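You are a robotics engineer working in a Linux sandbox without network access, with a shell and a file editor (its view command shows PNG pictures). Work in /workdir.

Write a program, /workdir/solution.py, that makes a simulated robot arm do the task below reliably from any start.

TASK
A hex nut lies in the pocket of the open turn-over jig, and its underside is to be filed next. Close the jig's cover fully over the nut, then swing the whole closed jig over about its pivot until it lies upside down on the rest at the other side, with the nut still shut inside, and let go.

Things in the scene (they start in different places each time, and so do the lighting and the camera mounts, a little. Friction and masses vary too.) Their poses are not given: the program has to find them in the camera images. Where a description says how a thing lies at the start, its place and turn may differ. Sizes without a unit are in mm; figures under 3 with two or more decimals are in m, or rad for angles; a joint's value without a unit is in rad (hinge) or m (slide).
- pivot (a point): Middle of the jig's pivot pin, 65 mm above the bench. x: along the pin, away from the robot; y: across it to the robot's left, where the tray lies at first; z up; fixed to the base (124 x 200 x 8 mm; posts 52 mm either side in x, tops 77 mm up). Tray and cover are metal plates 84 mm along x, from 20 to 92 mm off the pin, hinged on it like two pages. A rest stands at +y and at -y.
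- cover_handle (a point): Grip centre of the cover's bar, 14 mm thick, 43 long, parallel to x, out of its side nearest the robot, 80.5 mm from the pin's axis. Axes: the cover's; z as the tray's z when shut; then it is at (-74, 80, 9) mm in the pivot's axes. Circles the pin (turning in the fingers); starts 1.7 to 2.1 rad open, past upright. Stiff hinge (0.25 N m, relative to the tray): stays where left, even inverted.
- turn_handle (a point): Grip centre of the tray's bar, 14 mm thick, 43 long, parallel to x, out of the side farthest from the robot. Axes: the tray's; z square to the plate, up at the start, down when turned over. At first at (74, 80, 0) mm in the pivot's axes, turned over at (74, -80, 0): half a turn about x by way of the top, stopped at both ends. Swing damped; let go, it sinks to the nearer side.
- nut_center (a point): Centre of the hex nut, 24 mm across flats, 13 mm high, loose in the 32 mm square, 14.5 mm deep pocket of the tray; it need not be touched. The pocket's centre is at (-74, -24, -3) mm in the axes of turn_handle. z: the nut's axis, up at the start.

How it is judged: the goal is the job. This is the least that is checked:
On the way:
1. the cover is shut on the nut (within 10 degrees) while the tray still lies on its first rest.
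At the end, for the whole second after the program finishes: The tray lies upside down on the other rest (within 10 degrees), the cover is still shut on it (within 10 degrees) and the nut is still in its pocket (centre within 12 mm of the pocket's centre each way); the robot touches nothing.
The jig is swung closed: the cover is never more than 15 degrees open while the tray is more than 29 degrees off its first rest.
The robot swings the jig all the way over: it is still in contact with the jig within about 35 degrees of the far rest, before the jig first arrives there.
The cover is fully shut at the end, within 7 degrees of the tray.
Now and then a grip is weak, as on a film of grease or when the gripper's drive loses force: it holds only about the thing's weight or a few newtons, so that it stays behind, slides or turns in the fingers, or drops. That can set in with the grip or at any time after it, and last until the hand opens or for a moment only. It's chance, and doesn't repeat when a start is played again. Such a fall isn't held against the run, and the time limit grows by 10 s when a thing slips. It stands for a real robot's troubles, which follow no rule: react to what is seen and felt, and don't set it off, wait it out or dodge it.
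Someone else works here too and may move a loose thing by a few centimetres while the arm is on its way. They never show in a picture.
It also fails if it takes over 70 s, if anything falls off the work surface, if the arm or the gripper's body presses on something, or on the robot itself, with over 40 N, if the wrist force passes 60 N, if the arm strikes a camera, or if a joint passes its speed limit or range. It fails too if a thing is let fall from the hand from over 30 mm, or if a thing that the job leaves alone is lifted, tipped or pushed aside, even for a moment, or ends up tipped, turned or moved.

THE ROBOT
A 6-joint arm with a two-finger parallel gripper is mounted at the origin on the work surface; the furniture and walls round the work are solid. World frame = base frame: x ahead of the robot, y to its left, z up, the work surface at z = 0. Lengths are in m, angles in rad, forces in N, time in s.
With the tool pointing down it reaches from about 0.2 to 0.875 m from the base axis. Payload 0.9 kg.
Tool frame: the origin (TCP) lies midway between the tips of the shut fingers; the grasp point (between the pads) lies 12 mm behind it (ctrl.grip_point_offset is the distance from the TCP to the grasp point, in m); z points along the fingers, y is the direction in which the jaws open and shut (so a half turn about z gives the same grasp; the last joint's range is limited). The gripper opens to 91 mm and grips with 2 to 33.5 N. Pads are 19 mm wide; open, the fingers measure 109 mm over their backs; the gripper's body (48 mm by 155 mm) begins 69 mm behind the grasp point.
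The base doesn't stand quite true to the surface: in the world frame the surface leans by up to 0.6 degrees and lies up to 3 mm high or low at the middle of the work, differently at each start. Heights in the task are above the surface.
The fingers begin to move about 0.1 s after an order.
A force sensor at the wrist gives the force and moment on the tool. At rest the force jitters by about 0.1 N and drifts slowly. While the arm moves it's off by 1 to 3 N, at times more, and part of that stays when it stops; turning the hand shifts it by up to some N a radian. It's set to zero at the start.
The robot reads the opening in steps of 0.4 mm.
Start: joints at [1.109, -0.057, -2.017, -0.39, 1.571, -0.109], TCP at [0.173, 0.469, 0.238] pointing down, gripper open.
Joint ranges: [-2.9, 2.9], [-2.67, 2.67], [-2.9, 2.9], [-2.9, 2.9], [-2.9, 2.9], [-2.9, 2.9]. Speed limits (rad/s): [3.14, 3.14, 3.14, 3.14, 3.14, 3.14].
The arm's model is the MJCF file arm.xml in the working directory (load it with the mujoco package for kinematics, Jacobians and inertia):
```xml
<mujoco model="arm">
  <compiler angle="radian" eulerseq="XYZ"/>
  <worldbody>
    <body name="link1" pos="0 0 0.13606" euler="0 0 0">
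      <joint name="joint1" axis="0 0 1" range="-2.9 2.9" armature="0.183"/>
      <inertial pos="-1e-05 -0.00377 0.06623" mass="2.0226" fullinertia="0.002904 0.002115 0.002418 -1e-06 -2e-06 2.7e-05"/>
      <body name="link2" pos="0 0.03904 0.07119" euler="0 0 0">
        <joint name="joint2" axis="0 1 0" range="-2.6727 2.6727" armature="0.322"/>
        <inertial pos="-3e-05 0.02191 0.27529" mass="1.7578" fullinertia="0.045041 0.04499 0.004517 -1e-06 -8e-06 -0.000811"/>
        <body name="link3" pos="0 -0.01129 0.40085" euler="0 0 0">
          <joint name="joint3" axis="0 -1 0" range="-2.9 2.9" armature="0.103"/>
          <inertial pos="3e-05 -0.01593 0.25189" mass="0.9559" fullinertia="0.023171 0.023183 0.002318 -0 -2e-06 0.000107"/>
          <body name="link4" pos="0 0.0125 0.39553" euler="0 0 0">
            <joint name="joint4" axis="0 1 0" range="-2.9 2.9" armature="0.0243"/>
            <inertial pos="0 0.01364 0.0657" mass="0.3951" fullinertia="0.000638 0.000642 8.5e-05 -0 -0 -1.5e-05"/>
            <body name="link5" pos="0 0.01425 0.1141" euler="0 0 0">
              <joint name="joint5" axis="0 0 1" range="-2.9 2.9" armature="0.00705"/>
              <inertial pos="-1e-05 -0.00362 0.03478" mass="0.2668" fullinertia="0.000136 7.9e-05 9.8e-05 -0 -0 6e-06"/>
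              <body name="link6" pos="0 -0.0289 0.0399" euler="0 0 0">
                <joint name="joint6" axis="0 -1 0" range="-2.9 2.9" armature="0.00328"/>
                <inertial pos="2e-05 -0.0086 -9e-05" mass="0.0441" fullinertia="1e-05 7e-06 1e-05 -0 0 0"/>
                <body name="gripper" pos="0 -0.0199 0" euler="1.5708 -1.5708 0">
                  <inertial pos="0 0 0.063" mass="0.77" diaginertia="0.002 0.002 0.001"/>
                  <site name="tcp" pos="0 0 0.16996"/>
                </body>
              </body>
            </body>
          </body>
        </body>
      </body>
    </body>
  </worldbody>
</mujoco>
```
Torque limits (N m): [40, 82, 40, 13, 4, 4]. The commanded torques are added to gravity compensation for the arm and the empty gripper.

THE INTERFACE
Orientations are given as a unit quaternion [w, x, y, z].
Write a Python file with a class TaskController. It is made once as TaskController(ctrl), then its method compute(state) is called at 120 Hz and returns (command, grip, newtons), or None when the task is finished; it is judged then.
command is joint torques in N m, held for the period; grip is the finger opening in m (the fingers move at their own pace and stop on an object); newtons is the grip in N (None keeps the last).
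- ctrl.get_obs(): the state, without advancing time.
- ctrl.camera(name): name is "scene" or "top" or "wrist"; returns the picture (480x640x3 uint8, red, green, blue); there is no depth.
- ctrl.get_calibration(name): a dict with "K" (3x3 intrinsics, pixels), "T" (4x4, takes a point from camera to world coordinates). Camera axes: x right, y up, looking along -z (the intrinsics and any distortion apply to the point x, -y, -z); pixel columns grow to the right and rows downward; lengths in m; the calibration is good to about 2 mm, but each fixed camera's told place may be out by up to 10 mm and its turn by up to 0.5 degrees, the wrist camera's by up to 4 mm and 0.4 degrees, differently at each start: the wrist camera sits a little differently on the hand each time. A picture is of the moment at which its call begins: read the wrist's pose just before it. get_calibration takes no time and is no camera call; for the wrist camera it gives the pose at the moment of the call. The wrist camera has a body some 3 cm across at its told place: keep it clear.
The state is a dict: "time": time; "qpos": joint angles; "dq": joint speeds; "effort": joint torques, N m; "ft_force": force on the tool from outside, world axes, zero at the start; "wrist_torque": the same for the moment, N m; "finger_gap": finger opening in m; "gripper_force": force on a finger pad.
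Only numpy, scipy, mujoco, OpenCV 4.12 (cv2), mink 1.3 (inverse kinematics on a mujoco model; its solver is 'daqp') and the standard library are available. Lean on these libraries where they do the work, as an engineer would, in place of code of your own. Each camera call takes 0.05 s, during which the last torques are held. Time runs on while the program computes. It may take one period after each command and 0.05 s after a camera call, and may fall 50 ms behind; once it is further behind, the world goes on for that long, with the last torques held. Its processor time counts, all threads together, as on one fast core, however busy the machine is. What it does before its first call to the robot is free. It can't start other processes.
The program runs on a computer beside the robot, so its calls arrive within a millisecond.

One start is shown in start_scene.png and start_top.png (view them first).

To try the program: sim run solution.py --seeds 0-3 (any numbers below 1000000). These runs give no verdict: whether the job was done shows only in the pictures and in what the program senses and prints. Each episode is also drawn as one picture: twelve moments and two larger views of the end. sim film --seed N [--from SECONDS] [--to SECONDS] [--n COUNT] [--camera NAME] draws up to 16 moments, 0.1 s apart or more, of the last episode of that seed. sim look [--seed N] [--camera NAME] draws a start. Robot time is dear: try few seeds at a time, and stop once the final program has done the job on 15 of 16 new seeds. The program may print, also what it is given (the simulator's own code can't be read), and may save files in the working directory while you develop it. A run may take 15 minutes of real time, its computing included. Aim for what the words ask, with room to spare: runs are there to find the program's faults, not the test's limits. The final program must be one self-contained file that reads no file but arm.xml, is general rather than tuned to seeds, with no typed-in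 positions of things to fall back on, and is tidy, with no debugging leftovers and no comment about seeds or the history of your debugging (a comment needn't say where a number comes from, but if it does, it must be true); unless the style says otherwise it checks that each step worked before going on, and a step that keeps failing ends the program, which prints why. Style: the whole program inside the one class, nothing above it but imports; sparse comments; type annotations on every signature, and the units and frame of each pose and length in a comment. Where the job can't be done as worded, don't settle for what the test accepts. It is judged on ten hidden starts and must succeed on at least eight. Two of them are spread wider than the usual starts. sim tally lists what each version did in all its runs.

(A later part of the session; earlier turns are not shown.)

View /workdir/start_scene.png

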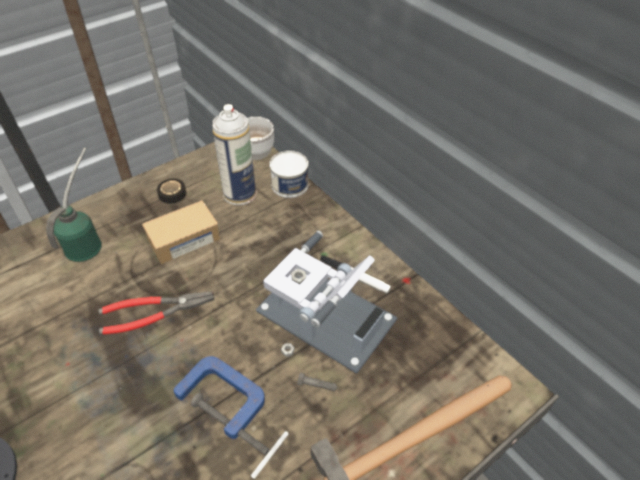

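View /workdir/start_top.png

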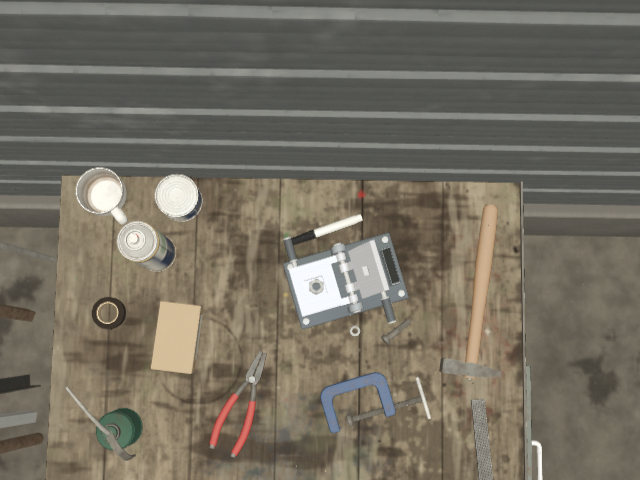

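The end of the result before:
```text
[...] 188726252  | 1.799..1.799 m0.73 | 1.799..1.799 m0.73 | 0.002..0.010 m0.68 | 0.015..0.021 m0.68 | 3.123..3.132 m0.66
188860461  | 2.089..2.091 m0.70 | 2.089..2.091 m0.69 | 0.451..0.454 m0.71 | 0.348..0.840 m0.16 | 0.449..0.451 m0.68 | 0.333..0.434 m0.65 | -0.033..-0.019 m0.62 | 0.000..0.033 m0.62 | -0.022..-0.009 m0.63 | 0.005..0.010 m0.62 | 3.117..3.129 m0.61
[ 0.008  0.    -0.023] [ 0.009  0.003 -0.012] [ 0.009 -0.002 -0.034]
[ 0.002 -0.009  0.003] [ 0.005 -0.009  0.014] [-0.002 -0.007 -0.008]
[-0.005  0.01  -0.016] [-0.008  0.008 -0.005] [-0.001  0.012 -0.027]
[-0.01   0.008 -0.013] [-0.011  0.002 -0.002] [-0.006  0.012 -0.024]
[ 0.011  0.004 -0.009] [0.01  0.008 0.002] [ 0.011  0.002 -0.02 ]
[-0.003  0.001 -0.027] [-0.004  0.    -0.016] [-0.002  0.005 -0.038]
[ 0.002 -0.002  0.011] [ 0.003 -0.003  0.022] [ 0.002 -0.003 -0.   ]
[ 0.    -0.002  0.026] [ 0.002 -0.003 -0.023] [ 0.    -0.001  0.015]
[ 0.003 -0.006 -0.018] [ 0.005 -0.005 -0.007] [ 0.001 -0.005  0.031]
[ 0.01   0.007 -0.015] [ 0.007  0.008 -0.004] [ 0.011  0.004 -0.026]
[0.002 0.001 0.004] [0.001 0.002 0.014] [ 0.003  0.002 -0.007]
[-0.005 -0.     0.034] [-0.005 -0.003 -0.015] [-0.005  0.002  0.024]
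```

```bash
cd /workdir; cat > weak.txt <<'E'

B2=TaskController
class TaskController(B2):
    def __init__(s,c): super().__init__(c); s.T={}
    def compute(s,st):
        r=super().compute(st)
        if r and s.ph:
            l=s.L[-1]
            if s.ph not in s.T and (s.ph==2 or l[7]>25): s.T[s.ph]=st['time']
            if s.ph==2 and st['time']<s.T[2]+5: r=(r[0],r[1],2.)
            if s.ph==1 and 1 in s.T and st['time']<s.T[1]+.5: r=(r[0],.06,r[2])
        return r
E
cat solution.py wrap.txt weak.txt > devw.py; sim run devw.py --seeds 12
```

```text
seed 12: ran (44.17 s, 0.05 s of it while the program computed)
  peaks (forces smoothed over 0.04 s; joint_speed as a share of its limit): {'wrist_N': 21.35, 'joint_speed': 0.35}
  printed:
    5.8 wrist [ 0.5915 -0.0061  0.0649 -0.2226  0.      1.9737] 0.75
     swing 2 t 8.3-12.6 end [-71.9  79.3  -3.3] Fmax 7.6 gap 13.1..91.2 pad 0.0..13.0
    Try 1 to shut the cover: no stop was felt at the end of the swing
    16.1 wrist [ 0.5916 -0.006   0.0654 -0.2229  0.     -0.0045] 0.64
     swing 2 t 18.8-19.0 end [-73.1  79.3   9. ] Fmax 16.2 gap 13.5..13.5 pad 13.0..13.0
    22.4 wrist [ 0.5916 -0.0061  0.0655 -0.2227  0.     -0.0053] 0.68
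     swing 1 t 25.5-27.2 end [74.5 31.2 72. ] Fmax 9.4 gap 8.1..60.1 pad 0.0..13.1
    Try 1 to turn the jig over: the bar slipped out of the fingers
    30.8 wrist [ 0.5917 -0.0061  0.0651 -0.2227  0.0049  0.0049] 0.66
     swing 1 t 33.9-39.1 end [ 75.8 -81.1  -1.8] Fmax 21.7 gap 13.1..13.9 pad 12.9..13.1
    42.9 wrist [ 0.5914 -0.0067  0.065  -0.2255  3.135   3.135 ] 0.7
    Done: the jig lies shut and upside down on the far rest.
    data/r_216097386.pkl
seed 12 drawn, picture: /workdir/pics/film_15_12.png
1 run
```

```bash
cd /workdir; sim run solution.py --seeds 100-107
```

```text
seed 100: ran (29.02 s, 0.05 s of it while the program computed)
  peaks (forces smoothed over 0.04 s; joint_speed as a share of its limit): {'wrist_N': 16.29, 'joint_speed': 0.4}
  printed:
    Done: the jig lies shut and upside down on the far rest.
seed 101: ran (28.62 s)
  peaks (forces smoothed over 0.04 s; joint_speed as a share of its limit): {'wrist_N': 19.56, 'joint_speed': 0.46}
  printed:
    Done: the jig lies shut and upside down on the far rest.
seed 102: ran (28.87 s, 0.1 s of it while the program computed)
  peaks (forces smoothed over 0.04 s; joint_speed as a share of its limit): {'wrist_N': 19.29, 'joint_speed': 0.43}
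  printed:
    Done: the jig lies shut and upside down on the far rest.
seed 103: ran (29.14 s, 0.05 s of it while the program computed)
  peaks (forces smoothed over 0.04 s; joint_speed as a share of its limit): {'wrist_N': 25.24, 'joint_speed': 0.51}
  printed:
    Done: the jig lies shut and upside down on the far rest.
seed 104: ran (28.57 s)
  peaks (forces smoothed over 0.04 s; joint_speed as a share of its limit): {'wrist_N': 17.6, 'joint_speed': 0.44}
  printed:
    Done: the jig lies shut and upside down on the far rest.
seed 105: ran (29.12 s, 0.1 s of it while the program computed)
  peaks (forces smoothed over 0.04 s; joint_speed as a share of its limit): {'wrist_N': 20.22, 'joint_speed': 0.45}
  printed:
    Done: the jig lies shut and upside down on the far rest.
seed 106: ran (28.84 s, 0.16 s of it while the program computed)
  peaks (forces smoothed over 0.04 s; joint_speed as a share of its limit): {'wrist_N': 19.67, 'joint_speed': 0.46}
  printed:
    Done: the jig lies shut and upside down on the far rest.
seed 107: ran (28.97 s)
  peaks (forces smoothed over 0.04 s; joint_speed as a share of its limit): {'wrist_N': 21.8, 'joint_speed': 0.53}
  printed:
    Done: the jig lies shut and upside down on the far rest.
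seed 100 drawn, picture: /workdir/pics/film_23_100.png
seed 101 drawn, picture: /workdir/pics/film_23_101.png
seed 102 drawn, picture: /workdir/pics/film_23_102.png
seed 103 drawn, picture: /workdir/pics/film_23_103.png
seed 104 drawn, picture: /workdir/pics/film_23_104.png
seed 105 drawn, picture: /workdir/pics/film_23_105.png
seed 106 drawn, picture: /workdir/pics/film_23_106.png
seed 107 drawn, picture: /workdir/pics/film_23_107.png
8 run
```

```bash
cd /workdir; python -c "
import cv2,glob
I=[cv2.resize(cv2.imread(f)[675:],None,fx=.8,fy=.8,interpolation=cv2.INTER_AREA) for f in sorted(glob.glob('pics/film_23_*'))]
cv2.imwrite('z.png',cv2.vconcat([cv2.hconcat(I[k:k+2]) for k in range(0,8,2)]))"
```

View /workdir/z.png

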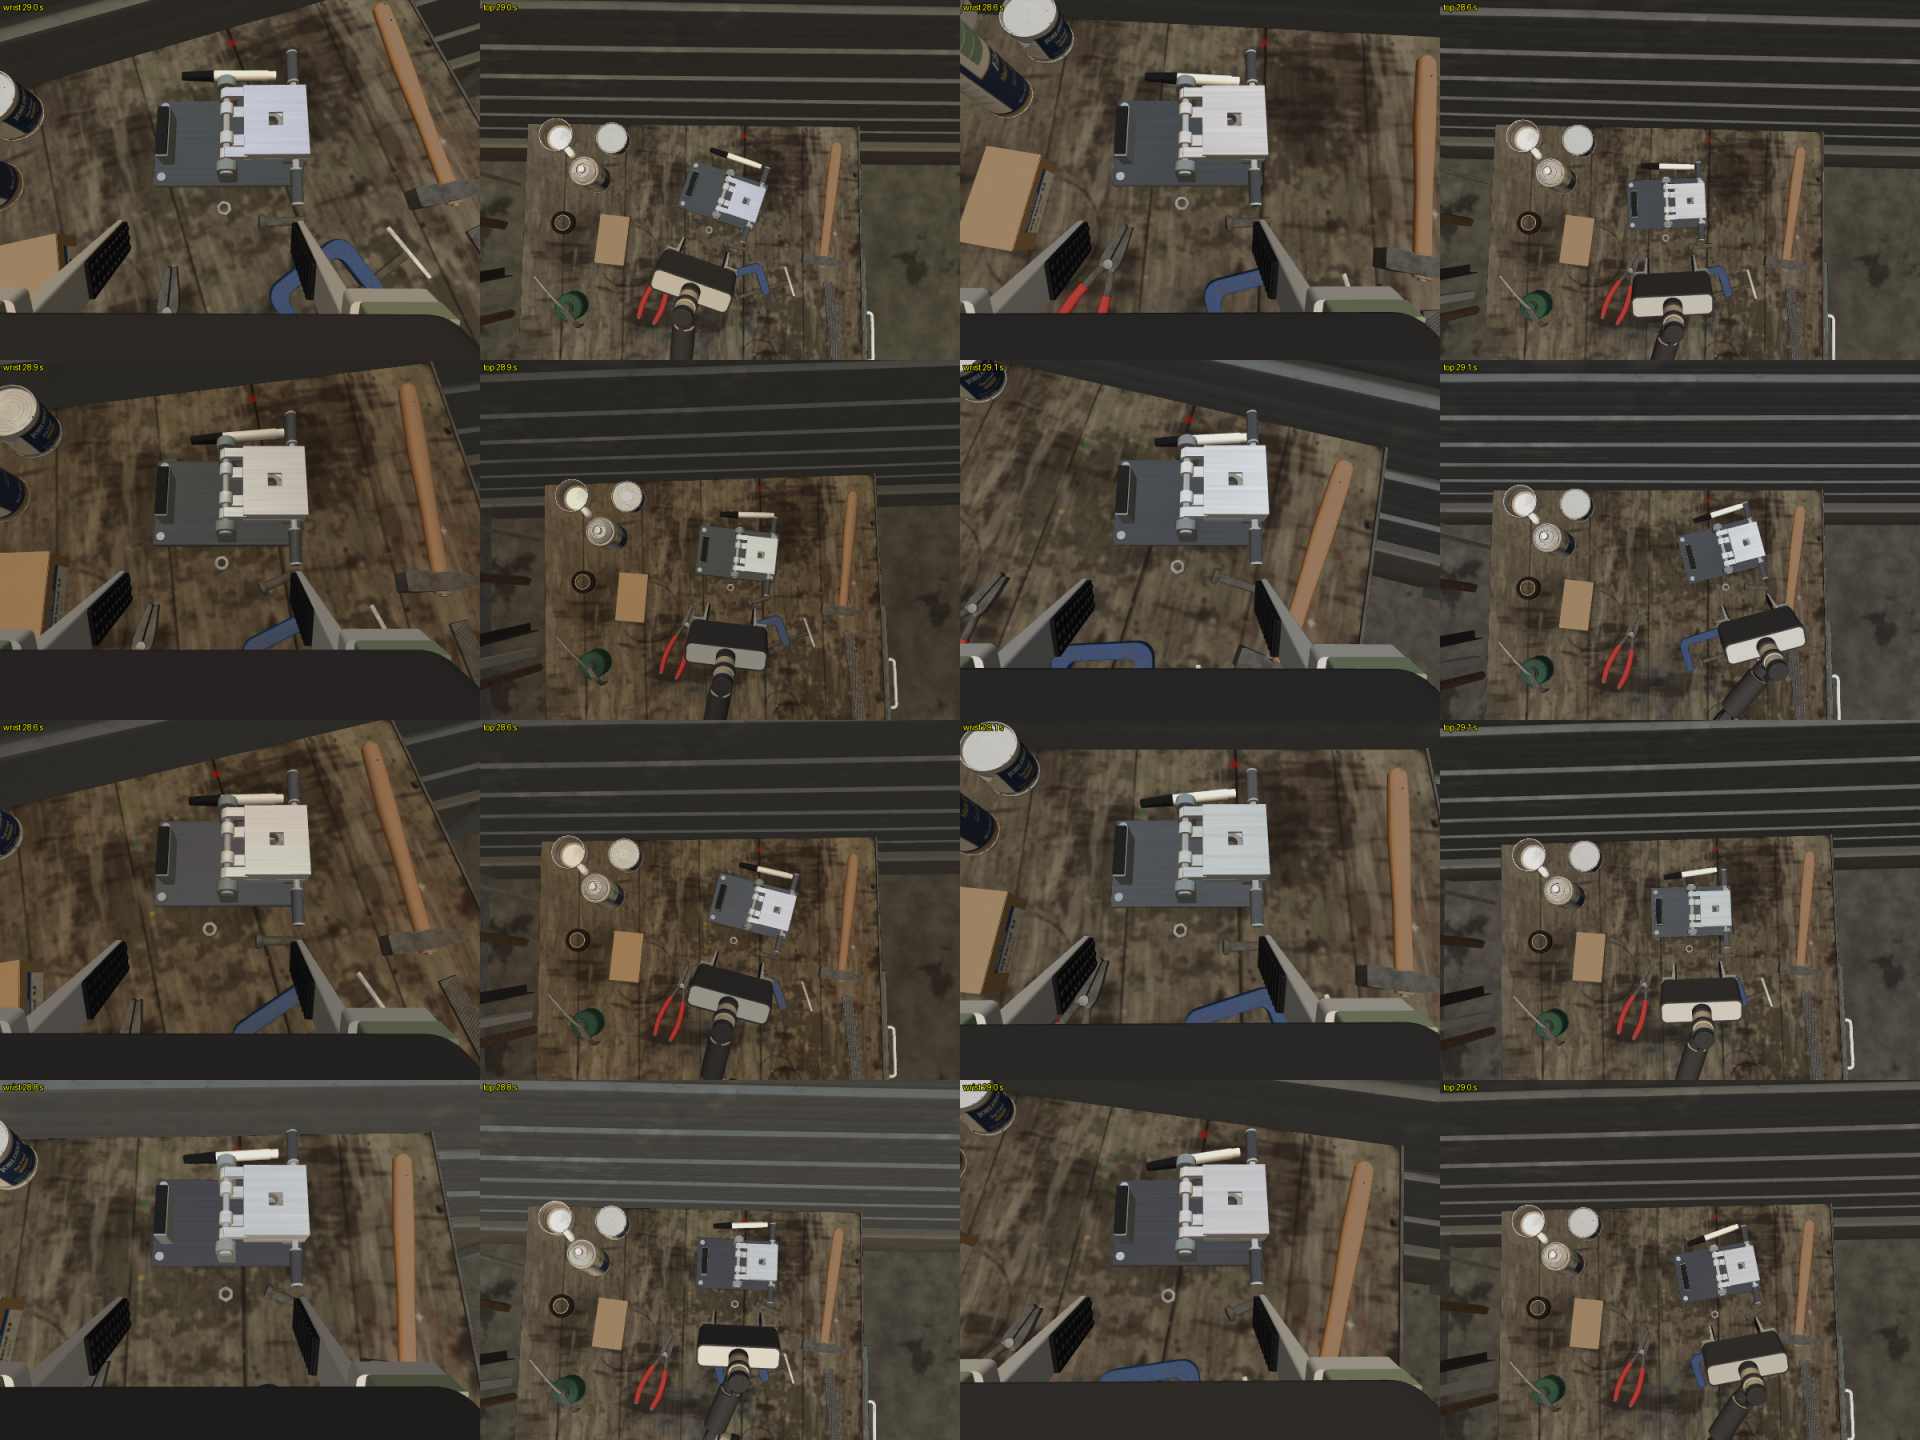

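```bash
cd /workdir; sim run solution.py --seeds 108-115 | grep -v drawn; python -c "
import cv2,glob
I=[cv2.resize(cv2.imread(glob.glob(f'pics/film_*_{s}.png')[0])[675:],None,fx=.8,fy=.8,interpolation=cv2.INTER_AREA) for s in range(108,116)]
cv2.imwrite('z.png',cv2.vconcat([cv2.hconcat(I[k:k+2]) for k in range(0,8,2)]))"; sim film --seed 103 --camera top --n 16; sim tally
```

View /workdir/z.png

```text
seed 108: ran (30.52 s, 0.05 s of it while the program computed)
  peaks (forces smoothed over 0.04 s; joint_speed as a share of its limit): {'wrist_N': 18.29, 'joint_speed': 0.41}
  printed:
    Done: the jig lies shut and upside down on the far rest.
seed 109: ran (28.82 s, 0.05 s of it while the program computed)
  peaks (forces smoothed over 0.04 s; joint_speed as a share of its limit): {'wrist_N': 21.1, 'joint_speed': 0.44}
  printed:
    Done: the jig lies shut and upside down on the far rest.
seed 110: ran (28.97 s, 0.05 s of it while the program computed)
  peaks (forces smoothed over 0.04 s; joint_speed as a share of its limit): {'wrist_N': 20.54, 'joint_speed': 0.41}
  printed:
    Done: the jig lies shut and upside down on the far rest.
seed 111: ran (29.04 s, 0.05 s of it while the program computed)
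  peaks (forces smoothed over 0.04 s; joint_speed as a share of its limit): {'wrist_N': 21.83, 'joint_speed': 0.49}
  printed:
    Done: the jig lies shut and upside down on the far rest.
seed 112: ran (28.52 s)
  peaks (forces smoothed over 0.04 s; joint_speed as a share of its limit): {'wrist_N': 19.18, 'joint_speed': 0.38}
  printed:
    Done: the jig lies shut and upside down on the far rest.
seed 113: ran (29.62 s, 0.1 s of it while the program computed)
  peaks (forces smoothed over 0.04 s; joint_speed as a share of its limit): {'wrist_N': 21.57, 'joint_speed': 0.49}
  printed:
    Done: the jig lies shut and upside down on the far rest.
seed 114: ran (29.24 s, 0.05 s of it while the program computed)
  peaks (forces smoothed over 0.04 s; joint_speed as a share of its limit): {'wrist_N': 23.27, 'joint_speed': 0.54}
  printed:
    Done: the jig lies shut and upside down on the far rest.
seed 115: ran (28.57 s, 0.05 s of it while the program computed)
  peaks (forces smoothed over 0.04 s; joint_speed as a share of its limit): {'wrist_N': 21.07, 'joint_speed': 0.49}
  printed:
    Done: the jig lies shut and upside down on the far rest.
8 run
picture: /workdir/pics/part_1_103.png
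version 1, probe.py: 1 runs, on seeds 0; peak wrist force 0 N, highest fall 0 mm, largest shift of a thing to be left alone 0 mm
version 2, probe.py: 1 runs, on seeds 0; peak wrist force 2 N, highest fall 0 mm, largest shift of a thing to be left alone 0 mm
version 3, dev.py: 1 runs, on seeds 0; peak wrist force 21 N, highest fall 0 mm, largest shift of a thing to be left alone 0 mm
version 4, dev.py: 5 runs, on seeds 1-5; peak wrist force 26 N, highest fall 0 mm, largest shift of a thing to be left alone 0 mm
version 5, dev.py: 4 runs, on seeds 6-9; peak wrist force 21 N, highest fall 0 mm, largest shift of a thing to be left alone 0 mm
version 6, devw.py: 1 runs, on seeds 10; peak wrist force 16 N, highest fall 0 mm, largest shift of a thing to be left alone 0 mm
version 7, devw.py: 1 runs, on seeds 11; peak wrist force 19 N, highest fall 0 mm, largest shift of a thing to be left alone 0 mm
version 8, devw.py: 1 runs, on seeds 12; peak wrist force 21 N, highest fall 0 mm, largest shift of a thing to be left alone 0 mm
version 9, solution.py as it stands: 16 runs, on seeds 100-115; peak wrist force 25 N, highest fall 0 mm, largest shift of a thing to be left alone 0 mm
```

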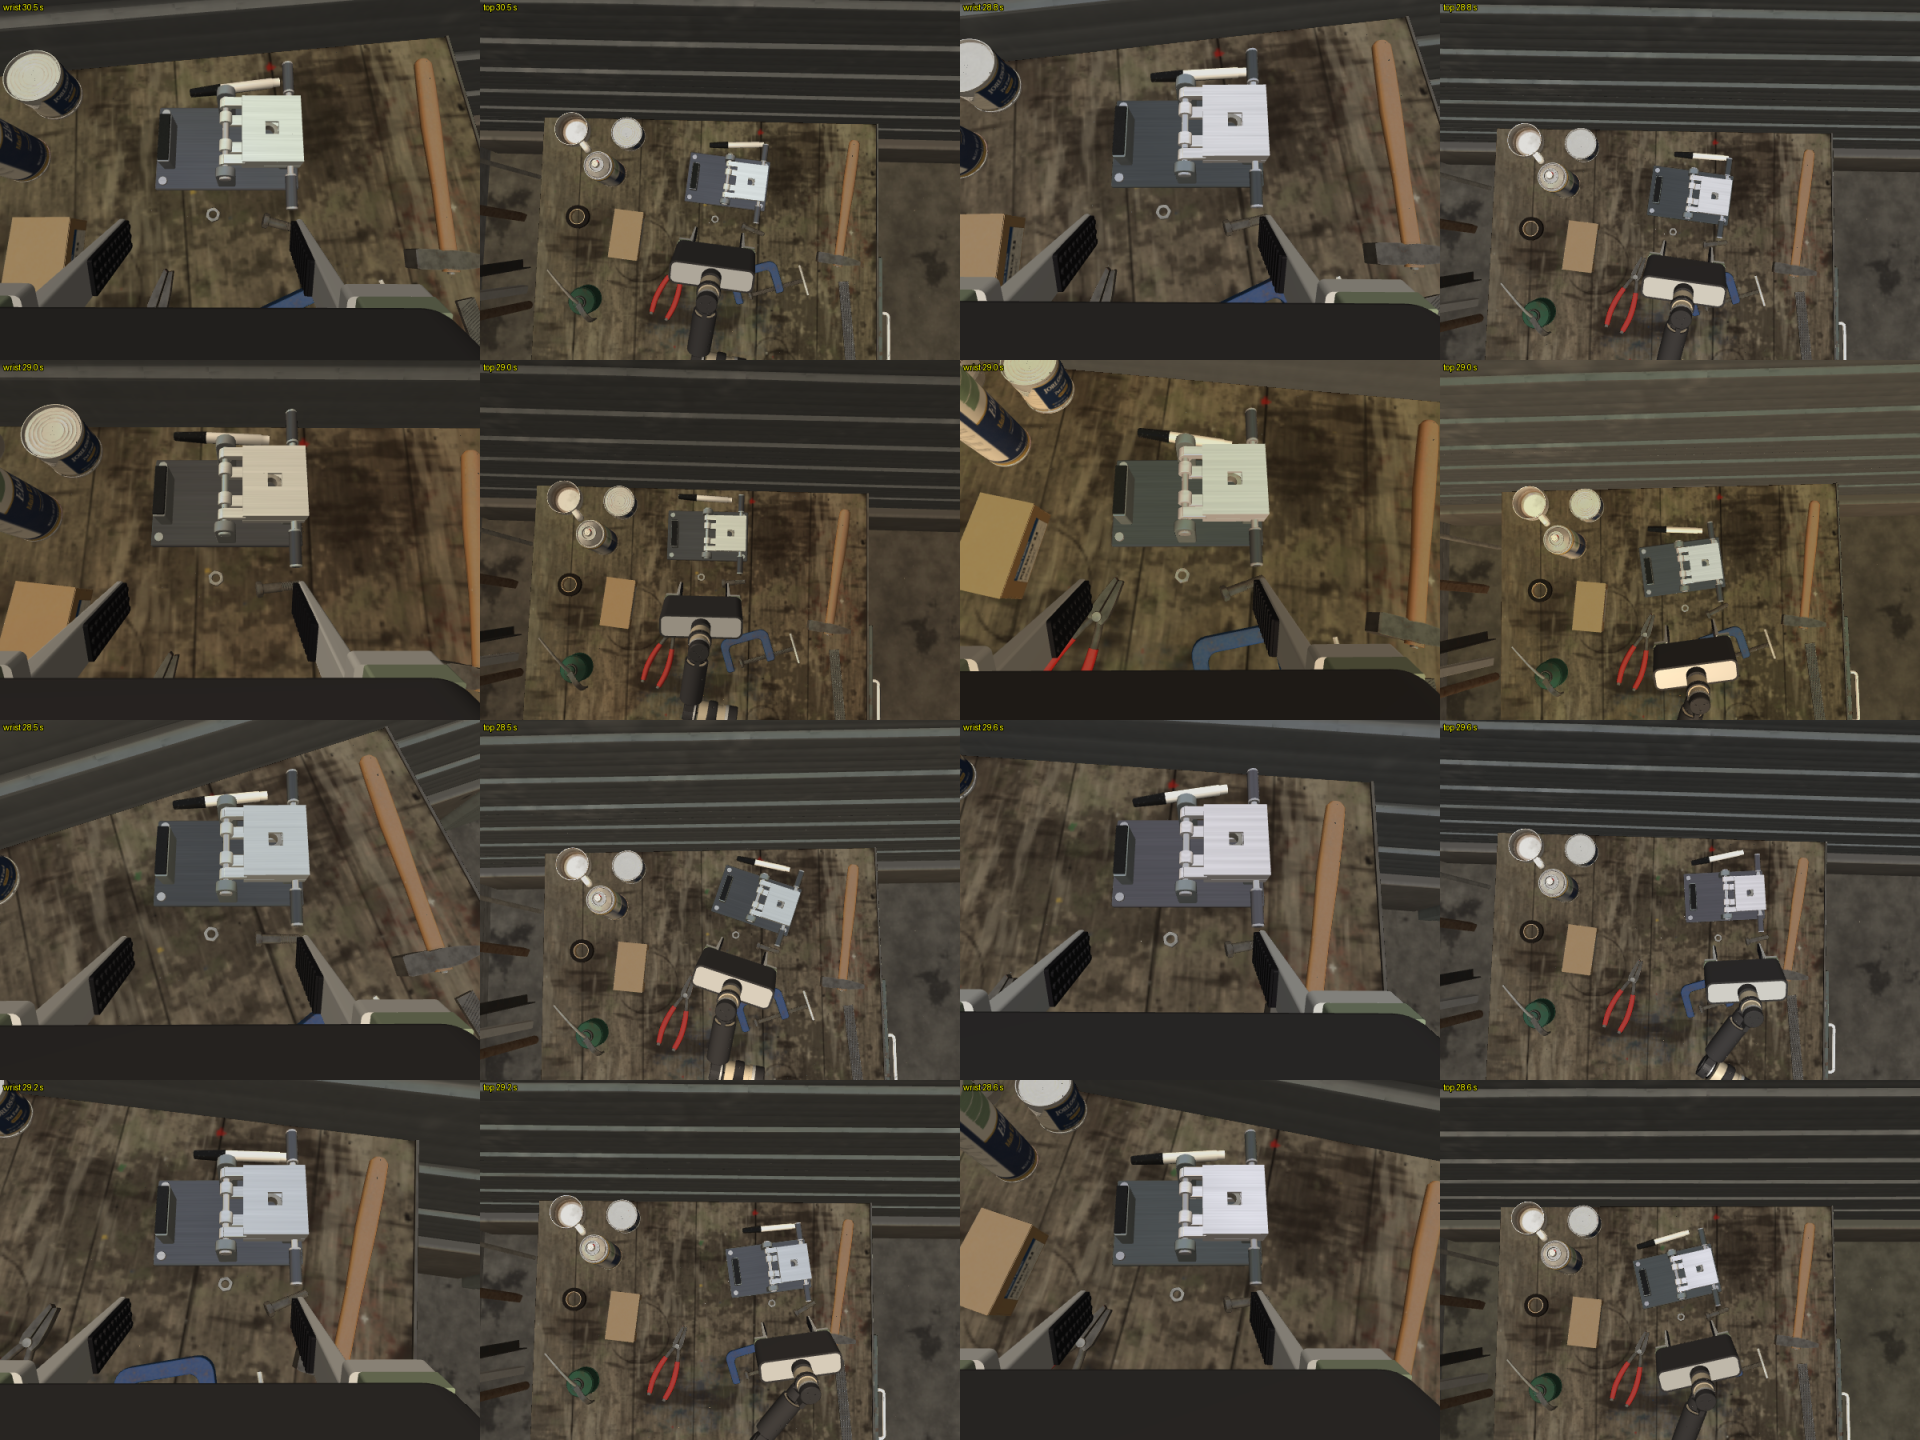

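View /workdir/pics/part_1_103.png

```bash
cd /workdir; python -m py_compile solution.py && grep -nE "seed|pickle|open\(|print\(" solution.py; awk 'length>100' solution.py; sim tally | tail -1
```

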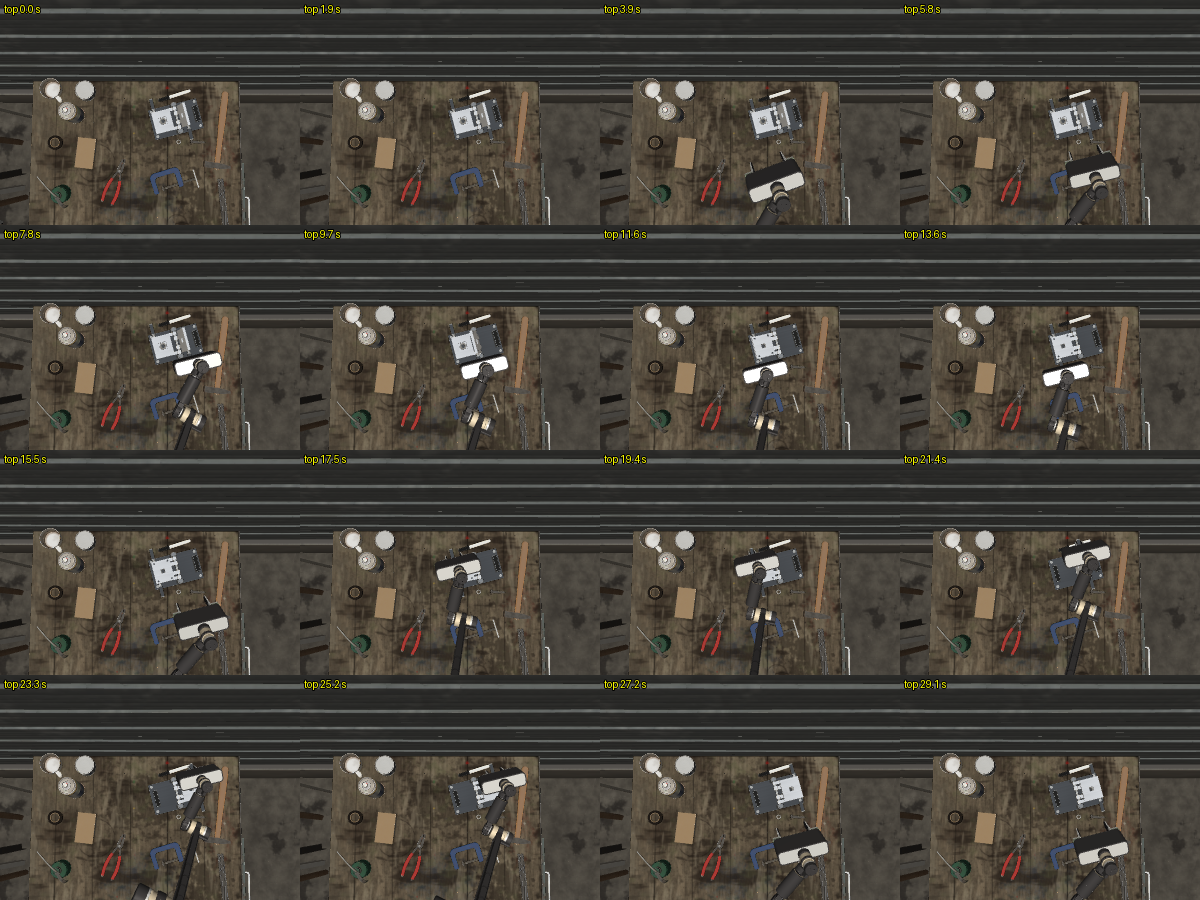

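```text
94:            print(f"Stopped: {reason}")
106:        print("Done: the jig lies shut and upside down on the far rest.")
119:                print(f"Try {attempt + 1} to {step}: {reason}")
    # The jig's shape as it appears in pictures: mm, in each part's own axes, with the origin at the pivot.
version 9, solution.py as it stands: 16 runs, on seeds 100-115; peak wrist force 25 N, highest fall 0 mm, largest shift of a thing to be left alone 0 mm
```

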